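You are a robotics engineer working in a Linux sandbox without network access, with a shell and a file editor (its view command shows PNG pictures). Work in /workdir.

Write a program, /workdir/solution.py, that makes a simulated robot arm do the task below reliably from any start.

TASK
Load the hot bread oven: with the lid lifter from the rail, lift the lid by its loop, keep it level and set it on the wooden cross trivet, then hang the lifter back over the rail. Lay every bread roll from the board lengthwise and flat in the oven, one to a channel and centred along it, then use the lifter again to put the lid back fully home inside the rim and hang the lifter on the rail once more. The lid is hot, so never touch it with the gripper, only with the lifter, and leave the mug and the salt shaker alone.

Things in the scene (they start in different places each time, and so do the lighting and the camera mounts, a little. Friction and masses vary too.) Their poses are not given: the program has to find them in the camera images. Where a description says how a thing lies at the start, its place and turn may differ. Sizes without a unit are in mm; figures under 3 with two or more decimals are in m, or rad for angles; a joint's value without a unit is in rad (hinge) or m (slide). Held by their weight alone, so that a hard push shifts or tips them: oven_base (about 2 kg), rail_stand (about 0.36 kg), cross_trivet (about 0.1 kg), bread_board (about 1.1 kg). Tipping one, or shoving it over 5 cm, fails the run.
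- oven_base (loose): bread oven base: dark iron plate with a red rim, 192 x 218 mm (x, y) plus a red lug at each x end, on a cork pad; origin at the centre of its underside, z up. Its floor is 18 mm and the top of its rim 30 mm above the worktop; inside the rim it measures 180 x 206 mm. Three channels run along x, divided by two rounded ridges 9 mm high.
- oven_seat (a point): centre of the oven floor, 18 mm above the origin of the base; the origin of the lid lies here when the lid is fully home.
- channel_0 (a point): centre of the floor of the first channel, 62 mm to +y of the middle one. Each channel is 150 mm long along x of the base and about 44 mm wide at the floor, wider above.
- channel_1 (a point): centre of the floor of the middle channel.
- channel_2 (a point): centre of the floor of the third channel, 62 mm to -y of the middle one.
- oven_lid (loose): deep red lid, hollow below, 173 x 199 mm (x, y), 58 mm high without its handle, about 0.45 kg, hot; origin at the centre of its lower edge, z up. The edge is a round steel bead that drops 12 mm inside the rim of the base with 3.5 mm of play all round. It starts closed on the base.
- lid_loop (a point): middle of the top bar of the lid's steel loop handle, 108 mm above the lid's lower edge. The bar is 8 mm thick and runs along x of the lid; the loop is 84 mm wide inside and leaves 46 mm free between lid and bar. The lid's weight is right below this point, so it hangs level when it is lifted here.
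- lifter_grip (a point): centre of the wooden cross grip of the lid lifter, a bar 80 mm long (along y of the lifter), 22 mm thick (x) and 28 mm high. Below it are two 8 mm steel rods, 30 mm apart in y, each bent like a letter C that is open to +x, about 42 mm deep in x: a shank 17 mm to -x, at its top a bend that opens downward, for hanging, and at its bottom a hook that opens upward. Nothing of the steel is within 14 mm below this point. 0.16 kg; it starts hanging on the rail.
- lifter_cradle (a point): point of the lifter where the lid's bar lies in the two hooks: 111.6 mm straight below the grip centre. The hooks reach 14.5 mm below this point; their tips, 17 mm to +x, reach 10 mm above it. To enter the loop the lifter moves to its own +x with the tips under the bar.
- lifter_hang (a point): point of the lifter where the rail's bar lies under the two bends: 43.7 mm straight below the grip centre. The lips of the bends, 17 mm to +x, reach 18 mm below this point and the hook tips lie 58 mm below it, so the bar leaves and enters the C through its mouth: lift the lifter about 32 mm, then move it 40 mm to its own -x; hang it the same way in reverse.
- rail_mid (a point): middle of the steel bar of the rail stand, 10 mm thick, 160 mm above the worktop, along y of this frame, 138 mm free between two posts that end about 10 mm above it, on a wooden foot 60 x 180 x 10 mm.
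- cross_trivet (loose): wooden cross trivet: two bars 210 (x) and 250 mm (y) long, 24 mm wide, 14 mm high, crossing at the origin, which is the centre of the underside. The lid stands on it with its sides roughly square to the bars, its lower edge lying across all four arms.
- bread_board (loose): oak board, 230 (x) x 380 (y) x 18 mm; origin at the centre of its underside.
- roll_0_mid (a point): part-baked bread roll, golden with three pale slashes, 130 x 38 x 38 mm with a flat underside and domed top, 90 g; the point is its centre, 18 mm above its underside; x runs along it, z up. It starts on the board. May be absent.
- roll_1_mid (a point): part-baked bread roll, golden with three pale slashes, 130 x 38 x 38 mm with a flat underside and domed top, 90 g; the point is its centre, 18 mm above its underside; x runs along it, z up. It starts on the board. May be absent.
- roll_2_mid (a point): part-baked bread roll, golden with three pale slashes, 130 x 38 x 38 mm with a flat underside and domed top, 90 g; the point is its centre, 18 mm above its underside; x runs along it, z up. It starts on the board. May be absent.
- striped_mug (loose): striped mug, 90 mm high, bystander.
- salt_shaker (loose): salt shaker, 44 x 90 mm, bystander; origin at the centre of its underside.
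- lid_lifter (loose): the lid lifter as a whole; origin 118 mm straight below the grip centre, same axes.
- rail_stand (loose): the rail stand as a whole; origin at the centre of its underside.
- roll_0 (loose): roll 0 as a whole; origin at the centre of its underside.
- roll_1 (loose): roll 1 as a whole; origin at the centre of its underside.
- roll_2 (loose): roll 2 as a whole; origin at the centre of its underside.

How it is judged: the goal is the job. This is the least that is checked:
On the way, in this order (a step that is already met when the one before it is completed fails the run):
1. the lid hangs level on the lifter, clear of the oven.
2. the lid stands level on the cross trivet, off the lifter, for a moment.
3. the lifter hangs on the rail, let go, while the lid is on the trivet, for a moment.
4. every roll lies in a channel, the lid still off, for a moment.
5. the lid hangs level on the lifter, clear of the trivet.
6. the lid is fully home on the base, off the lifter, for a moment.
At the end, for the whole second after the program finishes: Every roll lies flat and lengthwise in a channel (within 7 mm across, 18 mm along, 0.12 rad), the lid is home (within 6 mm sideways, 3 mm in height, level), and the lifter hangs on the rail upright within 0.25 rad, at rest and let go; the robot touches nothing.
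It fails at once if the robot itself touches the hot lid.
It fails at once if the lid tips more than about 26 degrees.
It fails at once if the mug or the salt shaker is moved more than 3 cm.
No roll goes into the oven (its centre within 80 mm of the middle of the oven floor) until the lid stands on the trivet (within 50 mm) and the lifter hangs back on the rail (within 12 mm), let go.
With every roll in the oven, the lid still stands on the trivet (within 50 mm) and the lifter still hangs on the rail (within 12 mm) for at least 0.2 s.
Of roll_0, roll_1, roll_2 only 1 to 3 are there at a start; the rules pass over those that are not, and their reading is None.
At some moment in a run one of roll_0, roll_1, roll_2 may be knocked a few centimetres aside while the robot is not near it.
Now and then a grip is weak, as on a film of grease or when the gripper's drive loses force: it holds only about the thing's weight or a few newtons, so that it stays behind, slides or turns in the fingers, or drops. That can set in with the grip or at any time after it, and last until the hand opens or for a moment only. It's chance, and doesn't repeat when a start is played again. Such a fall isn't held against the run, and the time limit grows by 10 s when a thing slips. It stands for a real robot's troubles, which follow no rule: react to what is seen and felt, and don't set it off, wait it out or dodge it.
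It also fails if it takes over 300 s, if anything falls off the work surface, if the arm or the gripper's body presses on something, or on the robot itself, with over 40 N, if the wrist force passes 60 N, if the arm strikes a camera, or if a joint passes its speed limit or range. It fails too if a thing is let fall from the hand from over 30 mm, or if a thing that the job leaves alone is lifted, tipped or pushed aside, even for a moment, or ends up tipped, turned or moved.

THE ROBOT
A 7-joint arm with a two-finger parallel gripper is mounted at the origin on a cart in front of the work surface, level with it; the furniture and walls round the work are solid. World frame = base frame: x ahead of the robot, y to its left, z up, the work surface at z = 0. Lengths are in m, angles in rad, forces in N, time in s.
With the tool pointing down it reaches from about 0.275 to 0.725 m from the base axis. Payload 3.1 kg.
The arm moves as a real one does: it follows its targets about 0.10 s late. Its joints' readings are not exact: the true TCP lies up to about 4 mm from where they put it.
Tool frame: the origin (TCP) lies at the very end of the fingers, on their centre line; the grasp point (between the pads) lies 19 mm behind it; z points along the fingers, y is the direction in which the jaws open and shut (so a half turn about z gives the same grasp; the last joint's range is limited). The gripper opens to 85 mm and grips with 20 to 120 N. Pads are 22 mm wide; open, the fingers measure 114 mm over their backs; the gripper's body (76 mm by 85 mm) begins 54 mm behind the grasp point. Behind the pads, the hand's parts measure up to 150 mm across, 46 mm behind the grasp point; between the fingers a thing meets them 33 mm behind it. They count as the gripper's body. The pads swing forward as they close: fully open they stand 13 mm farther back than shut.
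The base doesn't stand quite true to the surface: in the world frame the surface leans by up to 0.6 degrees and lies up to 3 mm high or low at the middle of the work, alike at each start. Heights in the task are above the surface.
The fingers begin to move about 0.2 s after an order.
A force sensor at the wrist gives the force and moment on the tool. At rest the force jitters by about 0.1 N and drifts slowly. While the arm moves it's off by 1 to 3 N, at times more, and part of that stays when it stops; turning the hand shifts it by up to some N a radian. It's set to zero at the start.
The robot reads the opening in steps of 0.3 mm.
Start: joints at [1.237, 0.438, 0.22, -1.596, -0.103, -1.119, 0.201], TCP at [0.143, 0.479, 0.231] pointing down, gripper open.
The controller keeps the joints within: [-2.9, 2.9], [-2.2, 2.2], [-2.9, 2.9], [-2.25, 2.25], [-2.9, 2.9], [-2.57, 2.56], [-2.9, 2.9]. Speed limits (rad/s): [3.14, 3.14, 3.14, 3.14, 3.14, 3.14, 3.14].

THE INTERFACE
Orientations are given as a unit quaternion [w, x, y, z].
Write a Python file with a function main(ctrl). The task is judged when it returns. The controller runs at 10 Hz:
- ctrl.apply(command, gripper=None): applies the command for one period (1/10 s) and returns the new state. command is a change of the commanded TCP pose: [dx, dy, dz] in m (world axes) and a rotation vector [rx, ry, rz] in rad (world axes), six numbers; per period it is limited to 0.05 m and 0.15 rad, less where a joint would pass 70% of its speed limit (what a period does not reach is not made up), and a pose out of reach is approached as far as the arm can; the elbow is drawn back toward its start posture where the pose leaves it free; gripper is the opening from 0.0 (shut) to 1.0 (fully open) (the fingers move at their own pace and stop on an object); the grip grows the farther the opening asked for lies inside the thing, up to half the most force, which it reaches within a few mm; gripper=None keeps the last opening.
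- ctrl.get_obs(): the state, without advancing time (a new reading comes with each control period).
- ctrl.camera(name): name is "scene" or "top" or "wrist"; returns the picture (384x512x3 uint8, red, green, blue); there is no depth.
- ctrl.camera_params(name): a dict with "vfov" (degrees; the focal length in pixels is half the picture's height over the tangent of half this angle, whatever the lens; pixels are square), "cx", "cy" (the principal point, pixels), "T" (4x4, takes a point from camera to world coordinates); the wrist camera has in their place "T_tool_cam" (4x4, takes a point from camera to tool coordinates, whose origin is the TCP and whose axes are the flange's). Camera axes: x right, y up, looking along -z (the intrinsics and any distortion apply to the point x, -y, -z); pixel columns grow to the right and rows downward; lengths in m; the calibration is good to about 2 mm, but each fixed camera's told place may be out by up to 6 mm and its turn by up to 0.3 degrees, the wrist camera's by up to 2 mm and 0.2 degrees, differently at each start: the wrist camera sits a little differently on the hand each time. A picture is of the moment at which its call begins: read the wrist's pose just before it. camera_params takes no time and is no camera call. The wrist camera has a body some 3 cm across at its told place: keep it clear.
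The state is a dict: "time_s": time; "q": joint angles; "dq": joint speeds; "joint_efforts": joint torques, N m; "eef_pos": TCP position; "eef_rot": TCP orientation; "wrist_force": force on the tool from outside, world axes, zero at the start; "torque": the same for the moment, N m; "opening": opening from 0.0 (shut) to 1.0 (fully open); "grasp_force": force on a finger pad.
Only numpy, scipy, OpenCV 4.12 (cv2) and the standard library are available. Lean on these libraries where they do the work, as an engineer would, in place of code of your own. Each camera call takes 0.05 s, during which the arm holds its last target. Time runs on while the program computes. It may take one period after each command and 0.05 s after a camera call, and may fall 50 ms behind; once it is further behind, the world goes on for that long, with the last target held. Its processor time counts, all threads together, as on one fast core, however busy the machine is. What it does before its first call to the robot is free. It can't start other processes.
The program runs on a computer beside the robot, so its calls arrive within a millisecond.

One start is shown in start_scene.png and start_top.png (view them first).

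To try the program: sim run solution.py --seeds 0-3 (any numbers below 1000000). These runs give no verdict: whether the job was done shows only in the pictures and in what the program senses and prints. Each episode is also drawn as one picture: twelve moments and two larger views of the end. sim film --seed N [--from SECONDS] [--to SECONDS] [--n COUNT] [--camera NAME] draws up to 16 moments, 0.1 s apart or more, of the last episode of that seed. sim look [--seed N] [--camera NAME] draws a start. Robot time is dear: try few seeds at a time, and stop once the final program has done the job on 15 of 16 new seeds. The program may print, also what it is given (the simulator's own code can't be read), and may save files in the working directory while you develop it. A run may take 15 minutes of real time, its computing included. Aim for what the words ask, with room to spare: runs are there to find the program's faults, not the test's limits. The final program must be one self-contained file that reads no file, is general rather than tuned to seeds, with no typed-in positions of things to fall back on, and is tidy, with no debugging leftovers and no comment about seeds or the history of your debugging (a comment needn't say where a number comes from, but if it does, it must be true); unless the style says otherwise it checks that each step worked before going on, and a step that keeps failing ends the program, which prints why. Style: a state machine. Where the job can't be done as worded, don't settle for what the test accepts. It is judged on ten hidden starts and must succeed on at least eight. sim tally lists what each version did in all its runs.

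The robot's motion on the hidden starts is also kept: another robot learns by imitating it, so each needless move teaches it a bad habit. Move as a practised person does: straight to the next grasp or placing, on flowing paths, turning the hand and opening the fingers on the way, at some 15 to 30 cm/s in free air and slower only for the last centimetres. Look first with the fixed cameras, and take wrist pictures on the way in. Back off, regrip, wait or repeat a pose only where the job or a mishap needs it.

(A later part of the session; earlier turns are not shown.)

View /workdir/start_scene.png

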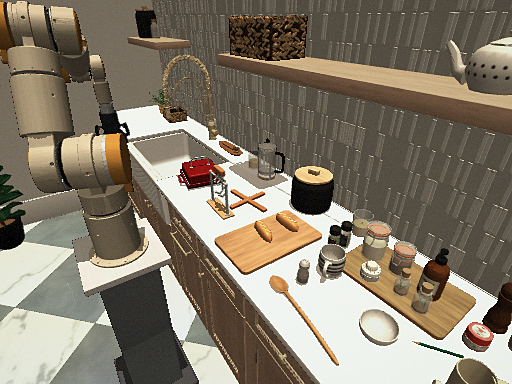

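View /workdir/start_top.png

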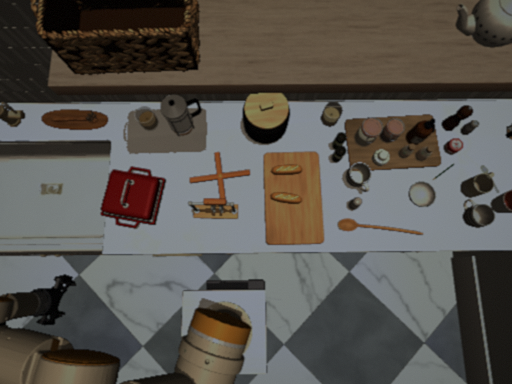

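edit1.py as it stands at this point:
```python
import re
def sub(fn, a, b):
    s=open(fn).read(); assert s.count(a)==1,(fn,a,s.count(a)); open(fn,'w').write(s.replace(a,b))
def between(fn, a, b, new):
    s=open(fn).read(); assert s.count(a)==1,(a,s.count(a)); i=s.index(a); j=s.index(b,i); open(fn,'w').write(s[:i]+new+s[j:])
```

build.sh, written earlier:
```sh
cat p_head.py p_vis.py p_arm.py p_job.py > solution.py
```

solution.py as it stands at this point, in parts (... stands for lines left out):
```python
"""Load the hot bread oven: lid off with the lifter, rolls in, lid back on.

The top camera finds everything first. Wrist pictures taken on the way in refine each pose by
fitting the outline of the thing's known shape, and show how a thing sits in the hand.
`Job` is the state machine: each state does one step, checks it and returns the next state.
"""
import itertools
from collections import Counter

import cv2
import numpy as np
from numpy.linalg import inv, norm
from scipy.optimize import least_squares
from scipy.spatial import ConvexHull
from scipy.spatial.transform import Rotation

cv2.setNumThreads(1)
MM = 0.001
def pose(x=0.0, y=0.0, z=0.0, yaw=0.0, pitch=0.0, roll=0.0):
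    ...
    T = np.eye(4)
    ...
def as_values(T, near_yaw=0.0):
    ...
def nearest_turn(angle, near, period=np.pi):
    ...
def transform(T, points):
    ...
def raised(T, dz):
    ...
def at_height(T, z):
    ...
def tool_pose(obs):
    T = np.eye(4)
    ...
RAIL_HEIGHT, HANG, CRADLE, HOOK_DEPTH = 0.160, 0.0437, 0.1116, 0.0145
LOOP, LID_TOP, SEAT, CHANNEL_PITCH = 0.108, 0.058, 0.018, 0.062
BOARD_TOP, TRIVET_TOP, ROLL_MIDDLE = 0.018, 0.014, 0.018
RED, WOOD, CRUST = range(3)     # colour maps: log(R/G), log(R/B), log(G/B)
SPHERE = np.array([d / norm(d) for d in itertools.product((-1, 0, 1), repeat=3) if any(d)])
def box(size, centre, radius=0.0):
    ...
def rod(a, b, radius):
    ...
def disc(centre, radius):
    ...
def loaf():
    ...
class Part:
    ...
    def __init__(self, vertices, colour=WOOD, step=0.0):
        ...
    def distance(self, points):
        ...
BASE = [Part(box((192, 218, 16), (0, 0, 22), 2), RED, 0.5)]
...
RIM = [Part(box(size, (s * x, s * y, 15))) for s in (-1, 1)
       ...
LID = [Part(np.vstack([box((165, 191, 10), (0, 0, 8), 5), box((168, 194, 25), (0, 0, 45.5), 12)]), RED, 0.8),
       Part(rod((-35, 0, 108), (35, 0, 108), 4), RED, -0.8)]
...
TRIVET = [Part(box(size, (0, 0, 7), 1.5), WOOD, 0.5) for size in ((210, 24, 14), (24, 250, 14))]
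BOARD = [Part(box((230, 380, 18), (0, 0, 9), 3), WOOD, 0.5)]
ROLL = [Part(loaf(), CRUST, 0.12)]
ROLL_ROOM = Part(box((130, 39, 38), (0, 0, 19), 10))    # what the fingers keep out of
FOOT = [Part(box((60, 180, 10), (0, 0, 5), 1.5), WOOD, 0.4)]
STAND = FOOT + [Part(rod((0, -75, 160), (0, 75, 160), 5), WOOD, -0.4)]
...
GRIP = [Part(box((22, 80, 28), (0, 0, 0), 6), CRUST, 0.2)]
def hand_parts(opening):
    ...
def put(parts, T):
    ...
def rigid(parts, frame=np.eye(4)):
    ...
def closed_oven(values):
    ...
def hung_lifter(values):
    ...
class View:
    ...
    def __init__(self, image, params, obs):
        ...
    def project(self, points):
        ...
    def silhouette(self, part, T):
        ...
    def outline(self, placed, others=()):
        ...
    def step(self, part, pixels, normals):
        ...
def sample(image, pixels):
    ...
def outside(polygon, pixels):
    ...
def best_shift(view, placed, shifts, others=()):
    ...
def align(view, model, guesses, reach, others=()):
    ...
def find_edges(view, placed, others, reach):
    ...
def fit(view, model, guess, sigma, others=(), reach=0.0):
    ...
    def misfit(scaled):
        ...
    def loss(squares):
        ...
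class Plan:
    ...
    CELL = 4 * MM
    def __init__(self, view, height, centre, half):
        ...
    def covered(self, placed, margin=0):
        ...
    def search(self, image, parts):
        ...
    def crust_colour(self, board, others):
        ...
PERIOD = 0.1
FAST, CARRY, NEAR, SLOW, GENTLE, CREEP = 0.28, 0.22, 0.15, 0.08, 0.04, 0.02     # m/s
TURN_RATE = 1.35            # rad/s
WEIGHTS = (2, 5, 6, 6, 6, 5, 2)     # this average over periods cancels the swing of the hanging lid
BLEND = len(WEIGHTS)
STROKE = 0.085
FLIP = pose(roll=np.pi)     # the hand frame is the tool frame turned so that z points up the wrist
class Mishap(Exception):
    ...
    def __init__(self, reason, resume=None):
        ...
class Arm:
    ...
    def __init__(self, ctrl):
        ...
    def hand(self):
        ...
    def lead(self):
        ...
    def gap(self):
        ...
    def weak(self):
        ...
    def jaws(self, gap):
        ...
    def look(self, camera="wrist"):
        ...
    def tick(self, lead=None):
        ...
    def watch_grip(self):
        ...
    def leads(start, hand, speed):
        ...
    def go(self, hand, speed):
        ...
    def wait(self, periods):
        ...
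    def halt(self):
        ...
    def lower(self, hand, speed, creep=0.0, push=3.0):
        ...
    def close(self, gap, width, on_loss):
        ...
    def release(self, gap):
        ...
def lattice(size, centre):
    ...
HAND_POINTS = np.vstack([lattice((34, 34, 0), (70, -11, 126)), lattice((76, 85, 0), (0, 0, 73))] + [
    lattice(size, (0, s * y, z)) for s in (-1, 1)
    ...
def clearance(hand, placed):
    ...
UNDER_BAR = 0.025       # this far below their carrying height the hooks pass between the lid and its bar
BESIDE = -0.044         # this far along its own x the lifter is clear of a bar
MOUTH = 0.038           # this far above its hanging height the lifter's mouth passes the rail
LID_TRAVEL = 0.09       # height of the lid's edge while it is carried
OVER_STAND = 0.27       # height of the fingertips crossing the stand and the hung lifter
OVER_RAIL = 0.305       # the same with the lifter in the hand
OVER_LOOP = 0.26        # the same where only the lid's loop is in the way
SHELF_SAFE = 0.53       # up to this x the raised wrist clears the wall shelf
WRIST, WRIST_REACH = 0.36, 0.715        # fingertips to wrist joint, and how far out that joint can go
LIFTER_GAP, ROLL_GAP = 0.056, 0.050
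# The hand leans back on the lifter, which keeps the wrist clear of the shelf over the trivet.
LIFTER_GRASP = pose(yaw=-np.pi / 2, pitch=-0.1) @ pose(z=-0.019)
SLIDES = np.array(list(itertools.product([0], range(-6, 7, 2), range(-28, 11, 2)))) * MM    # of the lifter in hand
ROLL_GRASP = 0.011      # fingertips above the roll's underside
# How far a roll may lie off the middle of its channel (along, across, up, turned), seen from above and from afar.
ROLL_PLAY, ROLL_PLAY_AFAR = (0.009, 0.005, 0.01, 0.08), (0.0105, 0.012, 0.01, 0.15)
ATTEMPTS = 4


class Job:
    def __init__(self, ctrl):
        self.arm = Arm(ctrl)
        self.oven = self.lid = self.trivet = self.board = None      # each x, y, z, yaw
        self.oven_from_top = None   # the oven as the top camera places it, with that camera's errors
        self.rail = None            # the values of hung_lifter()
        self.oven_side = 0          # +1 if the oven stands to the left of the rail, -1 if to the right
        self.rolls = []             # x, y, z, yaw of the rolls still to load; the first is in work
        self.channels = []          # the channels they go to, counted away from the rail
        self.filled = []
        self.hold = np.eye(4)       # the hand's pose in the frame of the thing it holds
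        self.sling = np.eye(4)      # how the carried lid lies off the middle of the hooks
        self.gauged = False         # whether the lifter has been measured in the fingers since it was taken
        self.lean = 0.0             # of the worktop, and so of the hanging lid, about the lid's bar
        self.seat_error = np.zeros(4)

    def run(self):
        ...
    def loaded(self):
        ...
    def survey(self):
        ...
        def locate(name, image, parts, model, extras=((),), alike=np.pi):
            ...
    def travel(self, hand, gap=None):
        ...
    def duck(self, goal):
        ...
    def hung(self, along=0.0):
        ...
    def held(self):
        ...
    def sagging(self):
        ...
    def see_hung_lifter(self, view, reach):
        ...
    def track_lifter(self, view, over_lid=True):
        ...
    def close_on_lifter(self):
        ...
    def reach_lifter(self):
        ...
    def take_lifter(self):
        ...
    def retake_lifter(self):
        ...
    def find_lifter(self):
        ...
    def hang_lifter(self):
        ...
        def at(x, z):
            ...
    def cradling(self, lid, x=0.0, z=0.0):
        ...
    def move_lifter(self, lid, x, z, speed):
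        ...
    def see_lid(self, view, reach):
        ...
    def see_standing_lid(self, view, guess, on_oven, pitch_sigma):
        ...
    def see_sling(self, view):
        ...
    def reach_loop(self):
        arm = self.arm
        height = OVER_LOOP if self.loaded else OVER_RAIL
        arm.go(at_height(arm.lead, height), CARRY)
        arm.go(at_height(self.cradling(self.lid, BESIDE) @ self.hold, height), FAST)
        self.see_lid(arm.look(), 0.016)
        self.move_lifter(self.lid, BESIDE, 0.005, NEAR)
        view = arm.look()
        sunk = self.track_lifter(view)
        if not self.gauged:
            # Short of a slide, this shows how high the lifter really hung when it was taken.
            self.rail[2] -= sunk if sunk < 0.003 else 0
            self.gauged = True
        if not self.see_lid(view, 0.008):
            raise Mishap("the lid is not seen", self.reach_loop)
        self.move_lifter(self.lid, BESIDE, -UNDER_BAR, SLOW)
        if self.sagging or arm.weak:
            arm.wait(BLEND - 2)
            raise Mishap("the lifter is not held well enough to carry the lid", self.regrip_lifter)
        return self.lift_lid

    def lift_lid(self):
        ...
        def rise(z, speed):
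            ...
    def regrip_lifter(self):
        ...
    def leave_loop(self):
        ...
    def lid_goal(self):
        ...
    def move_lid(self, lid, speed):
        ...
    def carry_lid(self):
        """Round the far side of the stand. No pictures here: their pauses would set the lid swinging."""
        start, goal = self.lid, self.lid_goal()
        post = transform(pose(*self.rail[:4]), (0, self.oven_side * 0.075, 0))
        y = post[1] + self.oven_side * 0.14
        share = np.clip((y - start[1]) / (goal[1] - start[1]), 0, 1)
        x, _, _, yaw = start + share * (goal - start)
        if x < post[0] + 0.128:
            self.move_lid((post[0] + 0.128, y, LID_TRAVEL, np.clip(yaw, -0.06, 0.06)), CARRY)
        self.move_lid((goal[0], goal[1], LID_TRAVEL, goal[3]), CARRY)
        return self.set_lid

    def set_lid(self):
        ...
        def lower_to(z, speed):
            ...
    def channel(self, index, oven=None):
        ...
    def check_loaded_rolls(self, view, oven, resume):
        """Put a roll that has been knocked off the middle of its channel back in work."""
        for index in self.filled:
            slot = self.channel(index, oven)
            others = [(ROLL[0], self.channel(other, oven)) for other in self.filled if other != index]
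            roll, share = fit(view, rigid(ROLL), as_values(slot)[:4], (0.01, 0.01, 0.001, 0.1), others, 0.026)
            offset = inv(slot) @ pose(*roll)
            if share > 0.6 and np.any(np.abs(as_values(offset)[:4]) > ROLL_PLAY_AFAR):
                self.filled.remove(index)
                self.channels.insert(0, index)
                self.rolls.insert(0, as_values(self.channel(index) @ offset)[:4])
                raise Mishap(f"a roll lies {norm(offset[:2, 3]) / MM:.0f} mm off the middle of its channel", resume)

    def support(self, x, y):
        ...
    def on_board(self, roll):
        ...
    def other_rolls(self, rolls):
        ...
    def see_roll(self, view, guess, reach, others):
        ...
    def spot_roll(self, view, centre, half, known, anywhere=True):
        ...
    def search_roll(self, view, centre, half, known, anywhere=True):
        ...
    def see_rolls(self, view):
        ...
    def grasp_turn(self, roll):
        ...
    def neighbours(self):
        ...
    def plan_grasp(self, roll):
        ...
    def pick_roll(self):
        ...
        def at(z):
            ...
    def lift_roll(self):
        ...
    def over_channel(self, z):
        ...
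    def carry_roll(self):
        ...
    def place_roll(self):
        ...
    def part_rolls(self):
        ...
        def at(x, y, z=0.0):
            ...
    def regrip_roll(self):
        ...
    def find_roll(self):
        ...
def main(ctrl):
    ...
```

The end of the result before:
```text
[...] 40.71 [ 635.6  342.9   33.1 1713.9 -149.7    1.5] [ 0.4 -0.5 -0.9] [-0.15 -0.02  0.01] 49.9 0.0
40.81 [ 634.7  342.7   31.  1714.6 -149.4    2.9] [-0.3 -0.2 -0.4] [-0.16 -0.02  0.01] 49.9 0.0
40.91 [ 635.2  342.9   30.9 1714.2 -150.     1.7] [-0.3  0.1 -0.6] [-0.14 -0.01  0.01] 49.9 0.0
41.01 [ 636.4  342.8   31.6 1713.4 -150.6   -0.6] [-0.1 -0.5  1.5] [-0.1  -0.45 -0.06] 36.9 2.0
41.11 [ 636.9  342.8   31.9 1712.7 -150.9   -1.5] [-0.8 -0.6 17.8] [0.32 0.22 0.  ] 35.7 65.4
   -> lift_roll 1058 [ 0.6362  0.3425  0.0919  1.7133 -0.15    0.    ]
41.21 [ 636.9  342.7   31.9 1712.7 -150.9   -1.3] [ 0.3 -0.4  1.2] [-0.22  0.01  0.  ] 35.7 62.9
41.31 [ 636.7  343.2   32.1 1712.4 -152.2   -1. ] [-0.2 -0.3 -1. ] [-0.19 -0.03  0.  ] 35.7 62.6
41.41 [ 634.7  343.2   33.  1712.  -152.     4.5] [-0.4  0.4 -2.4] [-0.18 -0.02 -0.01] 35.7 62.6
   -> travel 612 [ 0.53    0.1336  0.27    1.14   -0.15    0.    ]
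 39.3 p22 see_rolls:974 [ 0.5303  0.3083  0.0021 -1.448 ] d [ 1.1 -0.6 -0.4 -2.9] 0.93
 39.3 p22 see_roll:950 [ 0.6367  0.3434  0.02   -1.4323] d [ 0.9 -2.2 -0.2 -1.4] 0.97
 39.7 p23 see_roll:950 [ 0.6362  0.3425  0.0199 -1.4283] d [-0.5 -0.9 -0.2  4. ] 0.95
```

```bash
cd /workdir && cat > e10.py <<'EOF'
from edit1 import *
J='p_job.py'
sub(J,"""# How far a roll may lie off the middle of its channel (along, across, up, turned), seen from above and from afar.
ROLL_PLAY, ROLL_PLAY_AFAR = (0.009, 0.005, 0.01, 0.08), (0.0105, 0.012, 0.01, 0.15)
""","""ROLL_PLAY = (0.009, 0.005, 0.01, 0.08)      # how far a roll may lie off its channel: along, across, up, turned
""")
sub(J,"""            if share > 0.6 and np.any(np.abs(as_values(offset)[:4]) > ROLL_PLAY_AFAR):
""","""            along, across, _, yaw = np.abs(as_values(offset)[:4])
            slid = share > 0.6 and along > 0.0105 and across < 0.012
            askew = share > 0.85 and (across > 0.01 or yaw > 0.15)      # a half-hidden roll shows only its end
            if slid or askew:
""")
sub(J,"""            # Short of a slide, this shows how high the lifter really hung when it was taken.
            self.rail[2] -= sunk if sunk < 0.003 else 0
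""","""            # A lifter that sits high in the fingers hung that much higher than was thought.
            self.rail[2] += max(0.0, -sunk)
""")
sub(J,'''        self.seat_error = np.zeros(4)

    def run''','''        self.seat_error = np.zeros(4)   # how far the lid missed its place in earlier tries

    def run''')
sub(J,'''"""Round the far side of the stand. No pictures here: their pauses would set the lid swinging."""''','''"""Carry it round the far side of the stand, without pictures: their pauses would set it swinging."""''')
sub(J,"ATTEMPTS = 4\n","ATTEMPTS = 4            # a step that fails this often ends the program\n")
sub('p_head.py',"`Job` is the state machine: each state does one step, checks it and returns the next state.\n",
"""`Job` is the state machine: each state does one step, checks it and returns the next state.

    survey -> LID OFF -> (pick_roll, lift_roll, carry_roll, place_roll) for each roll -> LID ON
    LID OFF and LID ON: reach_lifter, take_lifter, reach_loop, lift_lid, carry_lid, set_lid, hang_lifter

A failed check raises a `Mishap`, which names the state that puts it right.
""")
EOF
python3 e10.py; sh build.sh; awk 'length>120' solution.py; grep -n -i 'seed\|debug\|open(\|pickle' solution.py; python3 - <<'EOF'
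import ast,re
s=open('/workdir/solution.py').read(); t=ast.parse(s)
names=[n.name for n in ast.walk(t) if isinstance(n,(ast.FunctionDef,ast.ClassDef))]+[x.id for n in t.body if isinstance(n,ast.Assign) for tg in n.targets for x in ast.walk(tg) if isinstance(x,ast.Name)]
print('unused',[n for n in names if len(re.findall(r'\b'+n+r'\b',s))<2]); print(len(s.splitlines()))
EOF
md5sum solution.py; sim run solution.py --seeds 200-207
```

```text
unused ['main']
1153
06692ca818d55174c0a0276e7997aa9e  solution.py
seed 200: ran (47.28 s, 0.33 s of it while the program computed)
  peaks (forces smoothed over 0.04 s; joint_speed as a share of its limit): {'wrist_N': 10.19, 'joint_speed': 0.6}
  printed:
    Done: the oven is loaded and closed, and the lifter is on the rail.
seed 201: ran (56.77 s, 0.32 s of it while the program computed)
  peaks (forces smoothed over 0.04 s; joint_speed as a share of its limit): {'wrist_N': 11.25, 'joint_speed': 0.57}
  printed:
    20.0 s: a roll has moved 47 mm
    Done: the oven is loaded and closed, and the lifter is on the rail.
seed 202: ran (57.62 s, 0.87 s of it while the program computed)
  peaks (forces smoothed over 0.04 s; joint_speed as a share of its limit): {'wrist_N': 11.91, 'joint_speed': 0.59}
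  printed:
    Done: the oven is loaded and closed, and the lifter is on the rail.
seed 203: ran (67.97 s, 0.62 s of it while the program computed)
  peaks (forces smoothed over 0.04 s; joint_speed as a share of its limit): {'wrist_N': 13.33, 'joint_speed': 0.62}
  printed:
    20.9 s: a roll has moved 40 mm
    Done: the oven is loaded and closed, and the lifter is on the rail.
seed 204: ran (57.99 s, 0.64 s of it while the program computed)
  peaks (forces smoothed over 0.04 s; joint_speed as a share of its limit): {'wrist_N': 13.0, 'joint_speed': 0.66}
  printed:
    30.5 s: a roll has moved 57 mm
    Done: the oven is loaded and closed, and the lifter is on the rail.
seed 205: ran (66.25 s, 0.6 s of it while the program computed)
  peaks (forces smoothed over 0.04 s; joint_speed as a share of its limit): {'wrist_N': 17.99, 'joint_speed': 0.38}
  printed:
    20.6 s: a roll has moved 47 mm
    Done: the oven is loaded and closed, and the lifter is on the rail.
seed 206: ran (65.31 s, 0.56 s of it while the program computed)
  peaks (forces smoothed over 0.04 s; joint_speed as a share of its limit): {'wrist_N': 11.82, 'joint_speed': 0.55}
  printed:
    Done: the oven is loaded and closed, and the lifter is on the rail.
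seed 207: ran (57.06 s, 0.81 s of it while the program computed)
  peaks (forces smoothed over 0.04 s; joint_speed as a share of its limit): {'wrist_N': 10.17, 'joint_speed': 0.63}
  printed:
    Done: the oven is loaded and closed, and the lifter is on the rail.
seed 200 drawn, picture: /workdir/pics/film_112_200.png
seed 201 drawn, picture: /workdir/pics/film_112_201.png
seed 202 drawn, picture: /workdir/pics/film_112_202.png
seed 203 drawn, picture: /workdir/pics/film_112_203.png
seed 204 drawn, picture: /workdir/pics/film_112_204.png
seed 205 drawn, picture: /workdir/pics/film_112_205.png
seed 206 drawn, picture: /workdir/pics/film_112_206.png
seed 207 drawn, picture: /workdir/pics/film_112_207.png
8 run
```

View /workdir/pics/film_112_205.png

```bash
cd /workdir && sim film --seed 205 --from 55.5 --to 61.5 --n 8 --camera wrist
```

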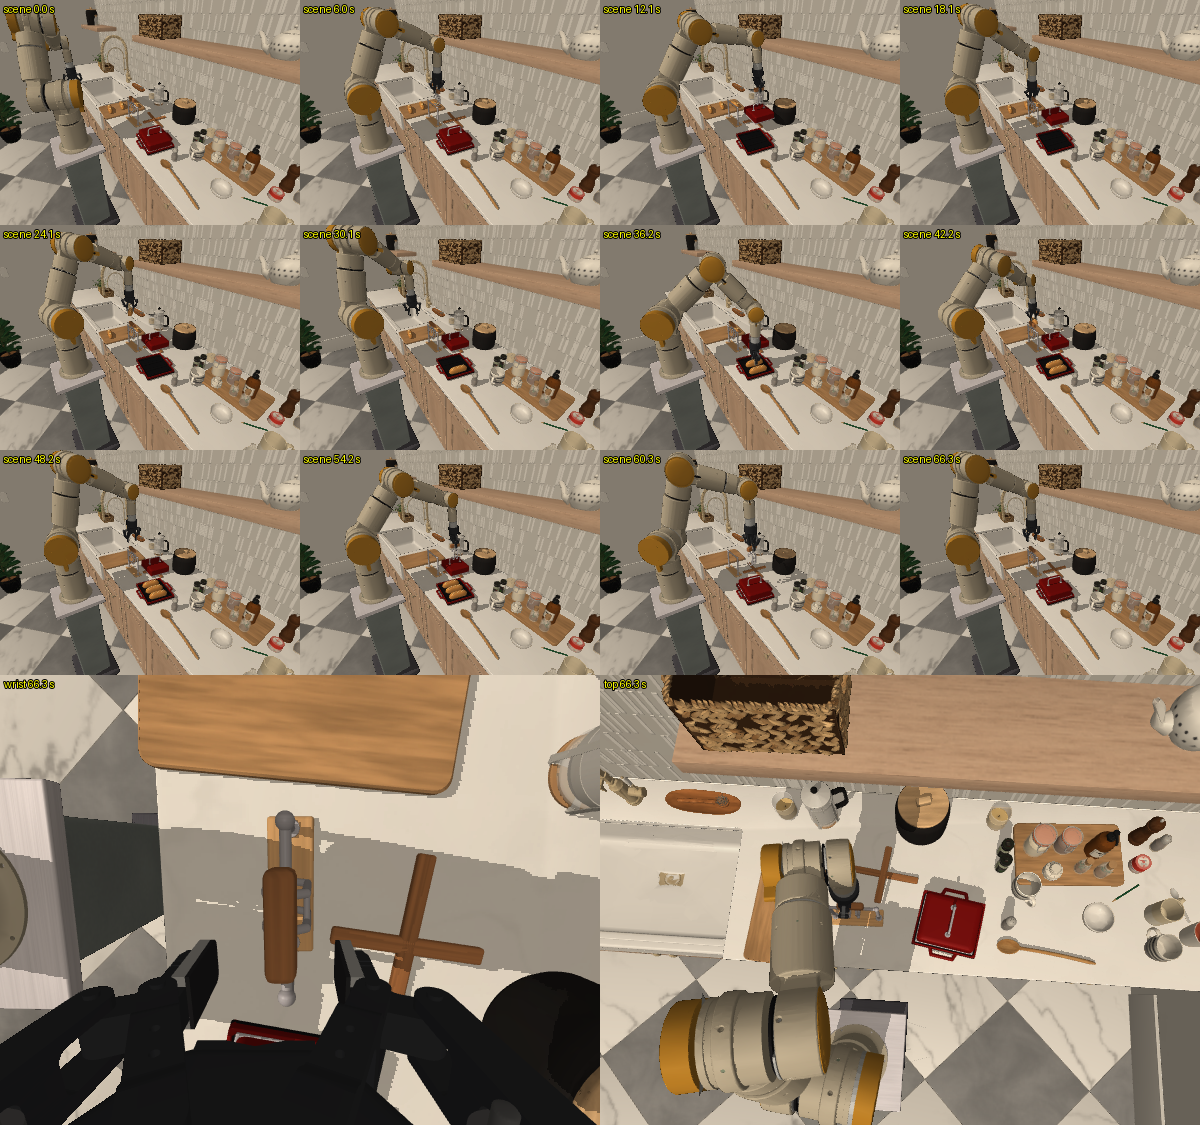

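```text
picture: /workdir/pics/part_1_205.png
```

View /workdir/pics/part_1_205.png

```bash
cd /workdir && sim run solution.py --seeds 208-215 | tee o2.txt
```

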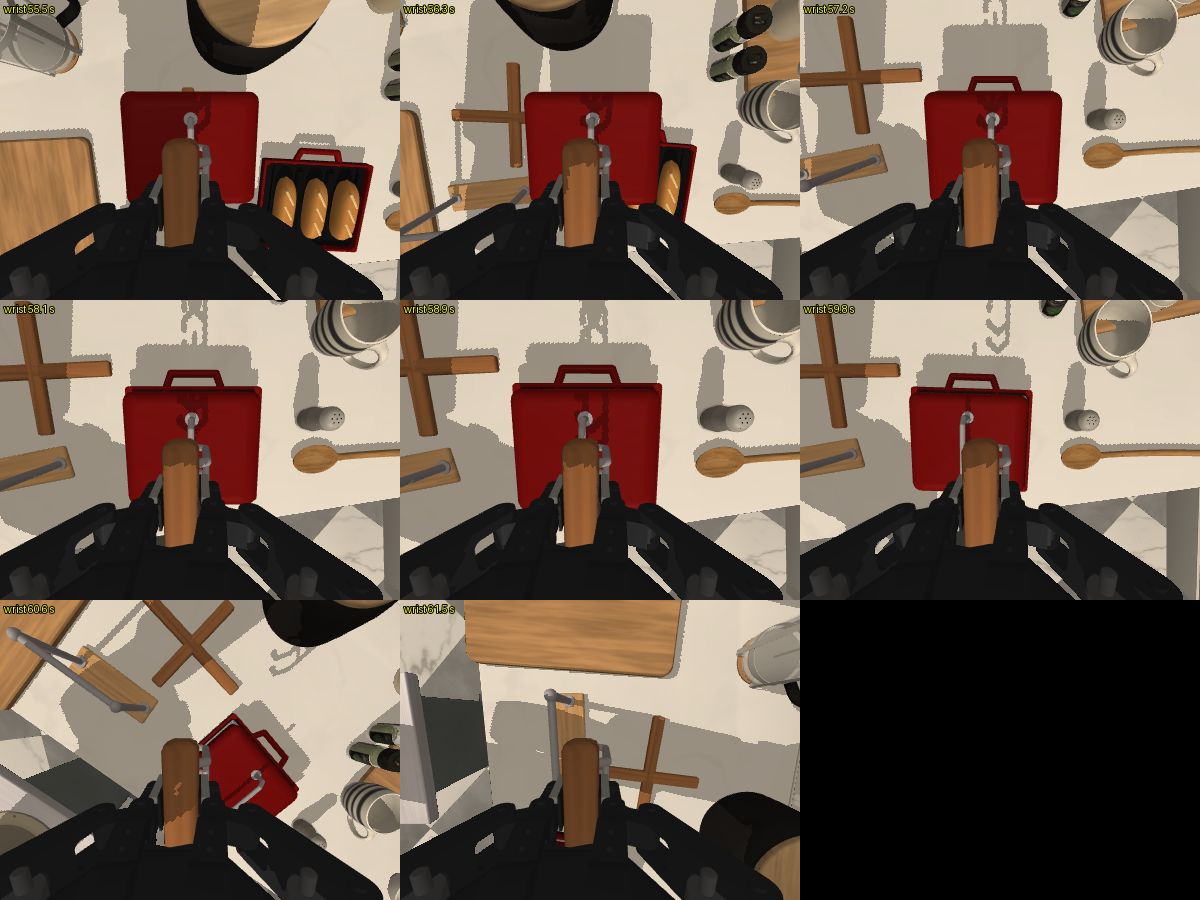

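```text
seed 208: ran (62.15 s, 0.75 s of it while the program computed)
  peaks (forces smoothed over 0.04 s; joint_speed as a share of its limit): {'wrist_N': 16.53, 'joint_speed': 0.59}
  printed:
    36.9 s, place_roll: a roll lies 14 mm off the middle of its channel
    39.2 s, lift_roll: the grip went weak
    Done: the oven is loaded and closed, and the lifter is on the rail.
seed 209: ran (66.53 s, 0.47 s of it while the program computed)
  peaks (forces smoothed over 0.04 s; joint_speed as a share of its limit): {'wrist_N': 11.55, 'joint_speed': 0.39}
  printed:
    Done: the oven is loaded and closed, and the lifter is on the rail.
seed 210: ran (57.42 s, 0.37 s of it while the program computed)
  peaks (forces smoothed over 0.04 s; joint_speed as a share of its limit): {'wrist_N': 12.19, 'joint_speed': 0.37}
  printed:
    Done: the oven is loaded and closed, and the lifter is on the rail.
seed 211: ran (58.26 s, 0.31 s of it while the program computed)
  peaks (forces smoothed over 0.04 s; joint_speed as a share of its limit): {'wrist_N': 11.46, 'joint_speed': 0.6}
  printed:
    31.9 s, lift_roll: the grip went weak
    Done: the oven is loaded and closed, and the lifter is on the rail.
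seed 212: ran (66.83 s, 0.57 s of it while the program computed)
  peaks (forces smoothed over 0.04 s; joint_speed as a share of its limit): {'wrist_N': 9.03, 'joint_speed': 0.43}
  printed:
    Done: the oven is loaded and closed, and the lifter is on the rail.
seed 213: ran (67.19 s, 0.64 s of it while the program computed)
  peaks (forces smoothed over 0.04 s; joint_speed as a share of its limit): {'wrist_N': 11.01, 'joint_speed': 0.43}
  printed:
    Done: the oven is loaded and closed, and the lifter is on the rail.
seed 214: ran (60.98 s, 0.58 s of it while the program computed)
  peaks (forces smoothed over 0.04 s; joint_speed as a share of its limit): {'wrist_N': 11.67, 'joint_speed': 0.64}
  printed:
    37.1 s, place_roll: a roll lies 18 mm off the middle of its channel
    Done: the oven is loaded and closed, and the lifter is on the rail.
seed 215: ran (68.1 s, 0.65 s of it while the program computed)
  peaks (forces smoothed over 0.04 s; joint_speed as a share of its limit): {'wrist_N': 10.01, 'joint_speed': 0.43}
  printed:
    22.8 s, lift_roll: the grip went weak
    Done: the oven is loaded and closed, and the lifter is on the rail.
seed 208 drawn, picture: /workdir/pics/film_120_208.png
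seed 209 drawn, picture: /workdir/pics/film_120_209.png
seed 210 drawn, picture: /workdir/pics/film_120_210.png
seed 211 drawn, picture: /workdir/pics/film_120_211.png
seed 212 drawn, picture: /workdir/pics/film_120_212.png
seed 213 drawn, picture: /workdir/pics/film_120_213.png
seed 214 drawn, picture: /workdir/pics/film_120_214.png
seed 215 drawn, picture: /workdir/pics/film_120_215.png
8 run
```

```bash
cd /workdir && cat > verify.py <<'EOF'
import subprocess,cv2,numpy as np,glob
T=dict(zip(range(200,216),[47.28,56.77,57.62,67.97,57.99,66.25,65.31,57.06,62.15,66.53,57.42,58.26,66.83,67.19,60.98,68.1]))
rows=[]
for s,t in T.items():
    p=subprocess.run(f'sim film --seed {s} --from {t-10.7:.1f} --to {t-7.3:.1f} --n 2 --camera wrist',shell=True,capture_output=True,text=True).stdout.split()[-1]
    a=cv2.imread(p); h=a.shape[0]; w=h*4//3
    f=cv2.imread(sorted(glob.glob(f'pics/film_*_{s}.png'))[-1])
    r=lambda im,sz:cv2.resize(im,sz,interpolation=cv2.INTER_AREA if im.shape[0]>sz[1] else cv2.INTER_CUBIC)
    b=a[:,w:2*w][int(.17*h):int(.75*h),int(.25*w):int(.72*w)]
    row=np.hstack([r(a[:,:w],(400,300)),r(b,(324,300)),r(f[720:1060,130:500],(326,300))]); cv2.putText(row,str(s),(5,40),0,.9,(255,80,0),2); rows.append(row)
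for k,n in((0,'a'),(8,'b')): cv2.imwrite(f'd/{n}.png',cv2.convertScaleAbs(np.vstack([np.hstack(rows[i:i+2]) for i in range(k,k+8,2)]),alpha=1.15))
EOF
python3 verify.py; sim tally | tail -4; md5sum solution.py
```

View /workdir/d/a.png

View /workdir/d/b.png

```text
version 11, inject.py: 4 runs, on seeds 21,23,25-26; peak wrist force 19 N, highest fall 179 mm, largest shift of a thing to be left alone 0 mm
version 12, grease.py: 2 runs, on seeds 20,22; peak wrist force 8 N, highest fall 12 mm, largest shift of a thing to be left alone 1 mm
version 13, rest.py: 4 runs, on seeds 27-30; peak wrist force 13 N, highest fall 1 mm, largest shift of a thing to be left alone 0 mm
version 14, solution.py as it stands: 16 runs, on seeds 200-215; peak wrist force 18 N, highest fall 3 mm, largest shift of a thing to be left alone 1 mm
06692ca818d55174c0a0276e7997aa9e  solution.py
```

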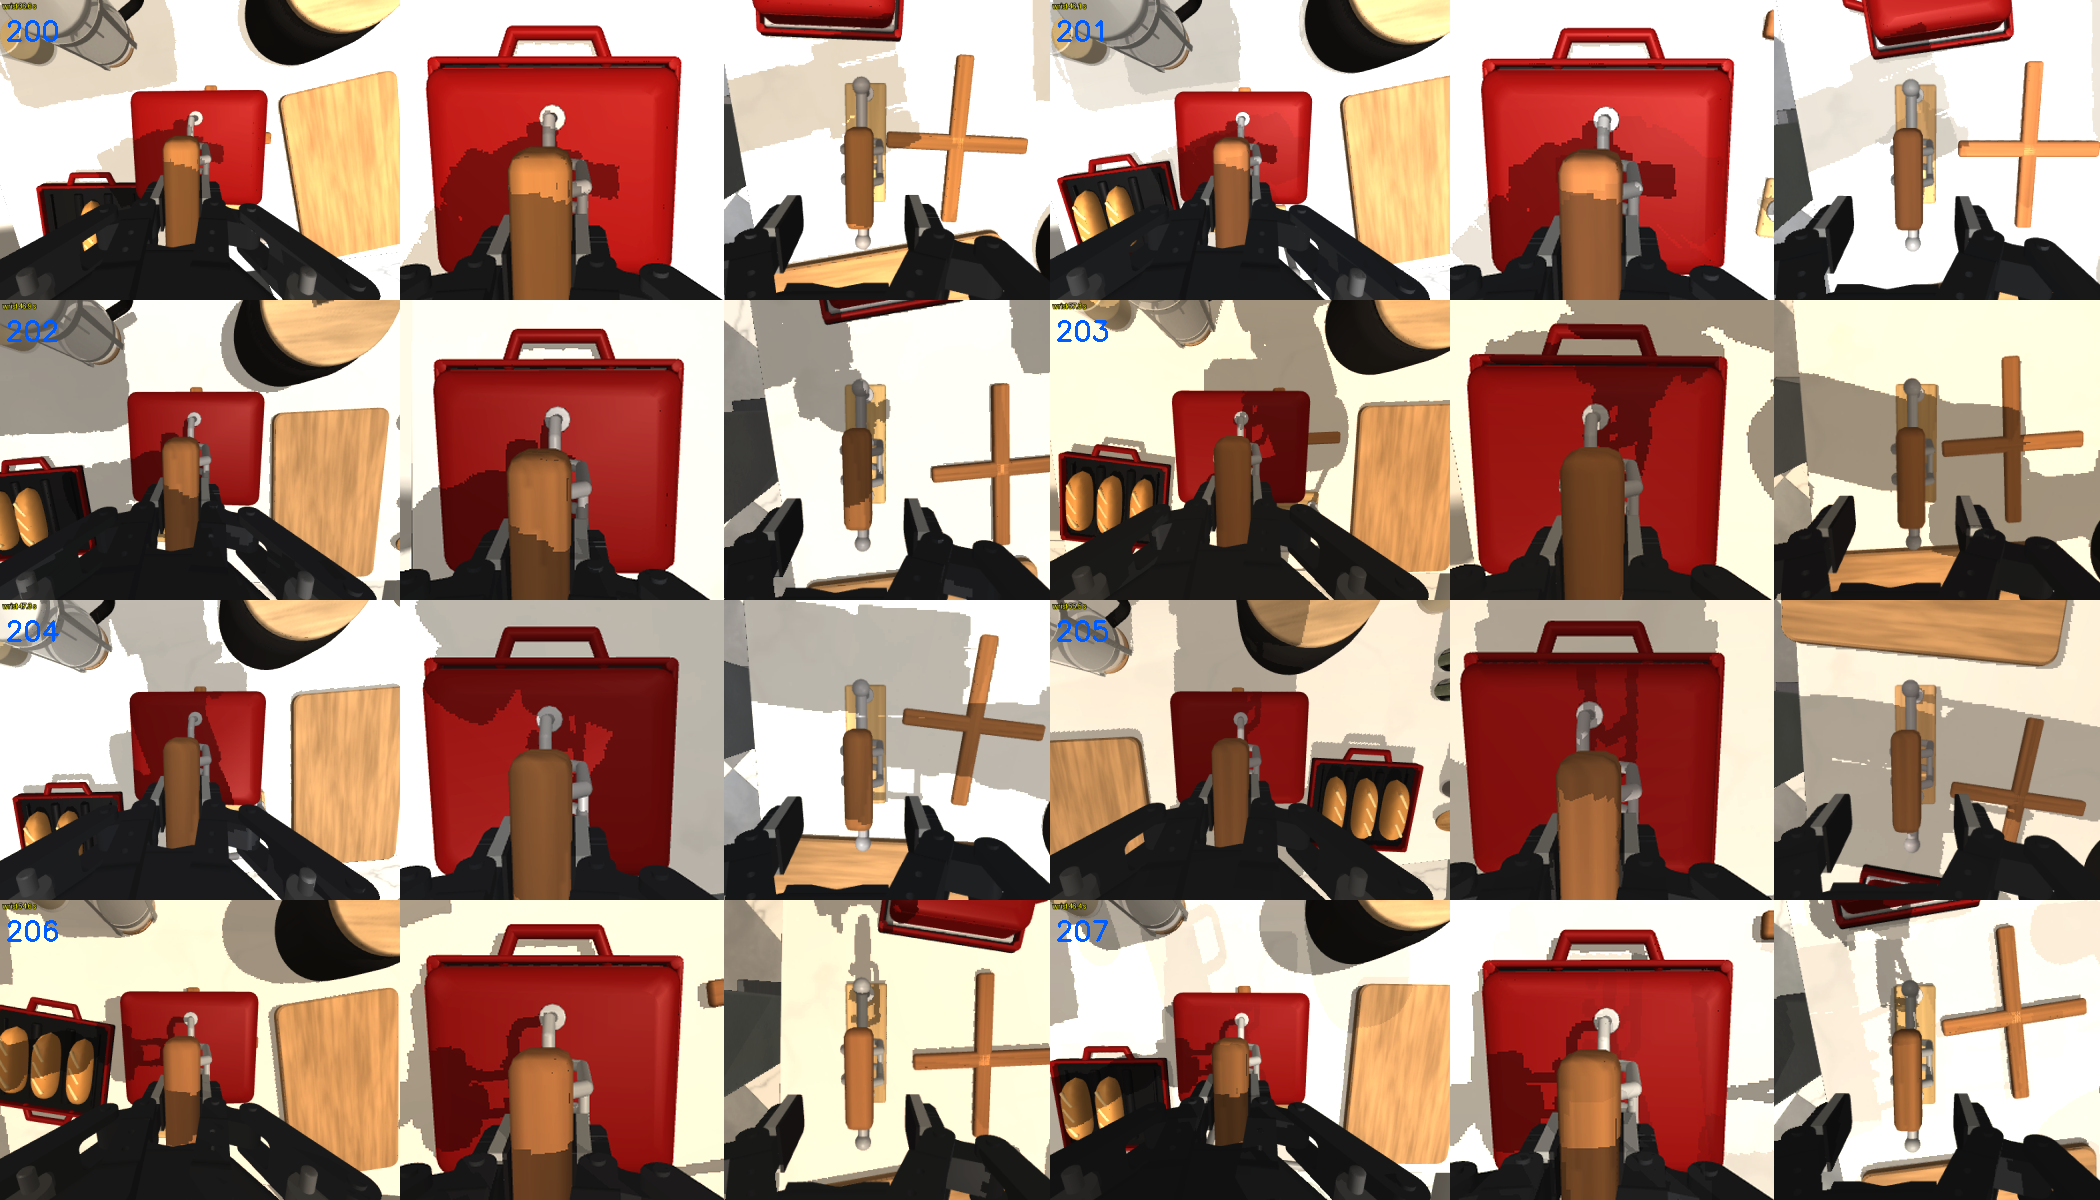

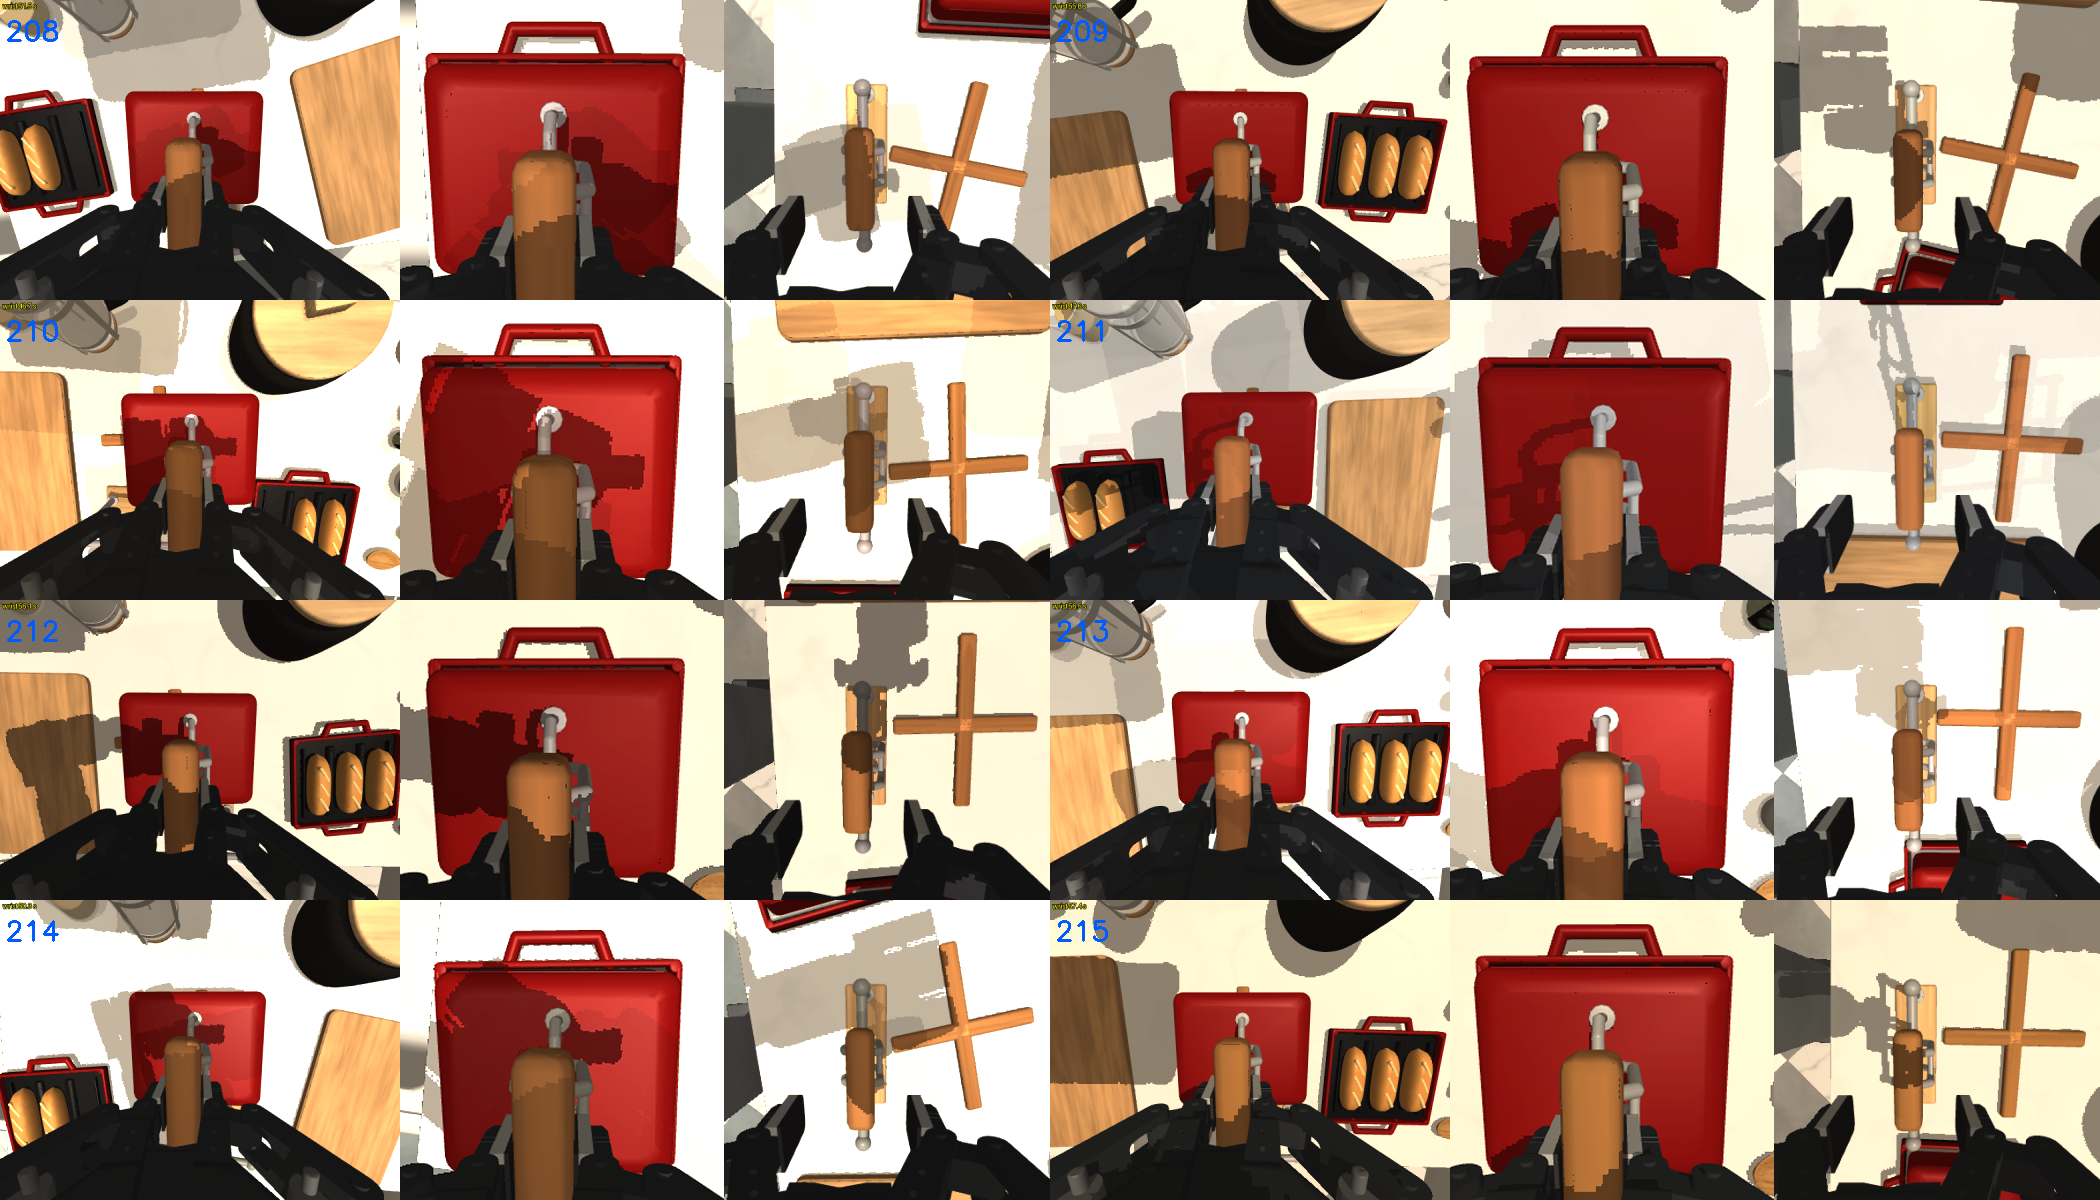

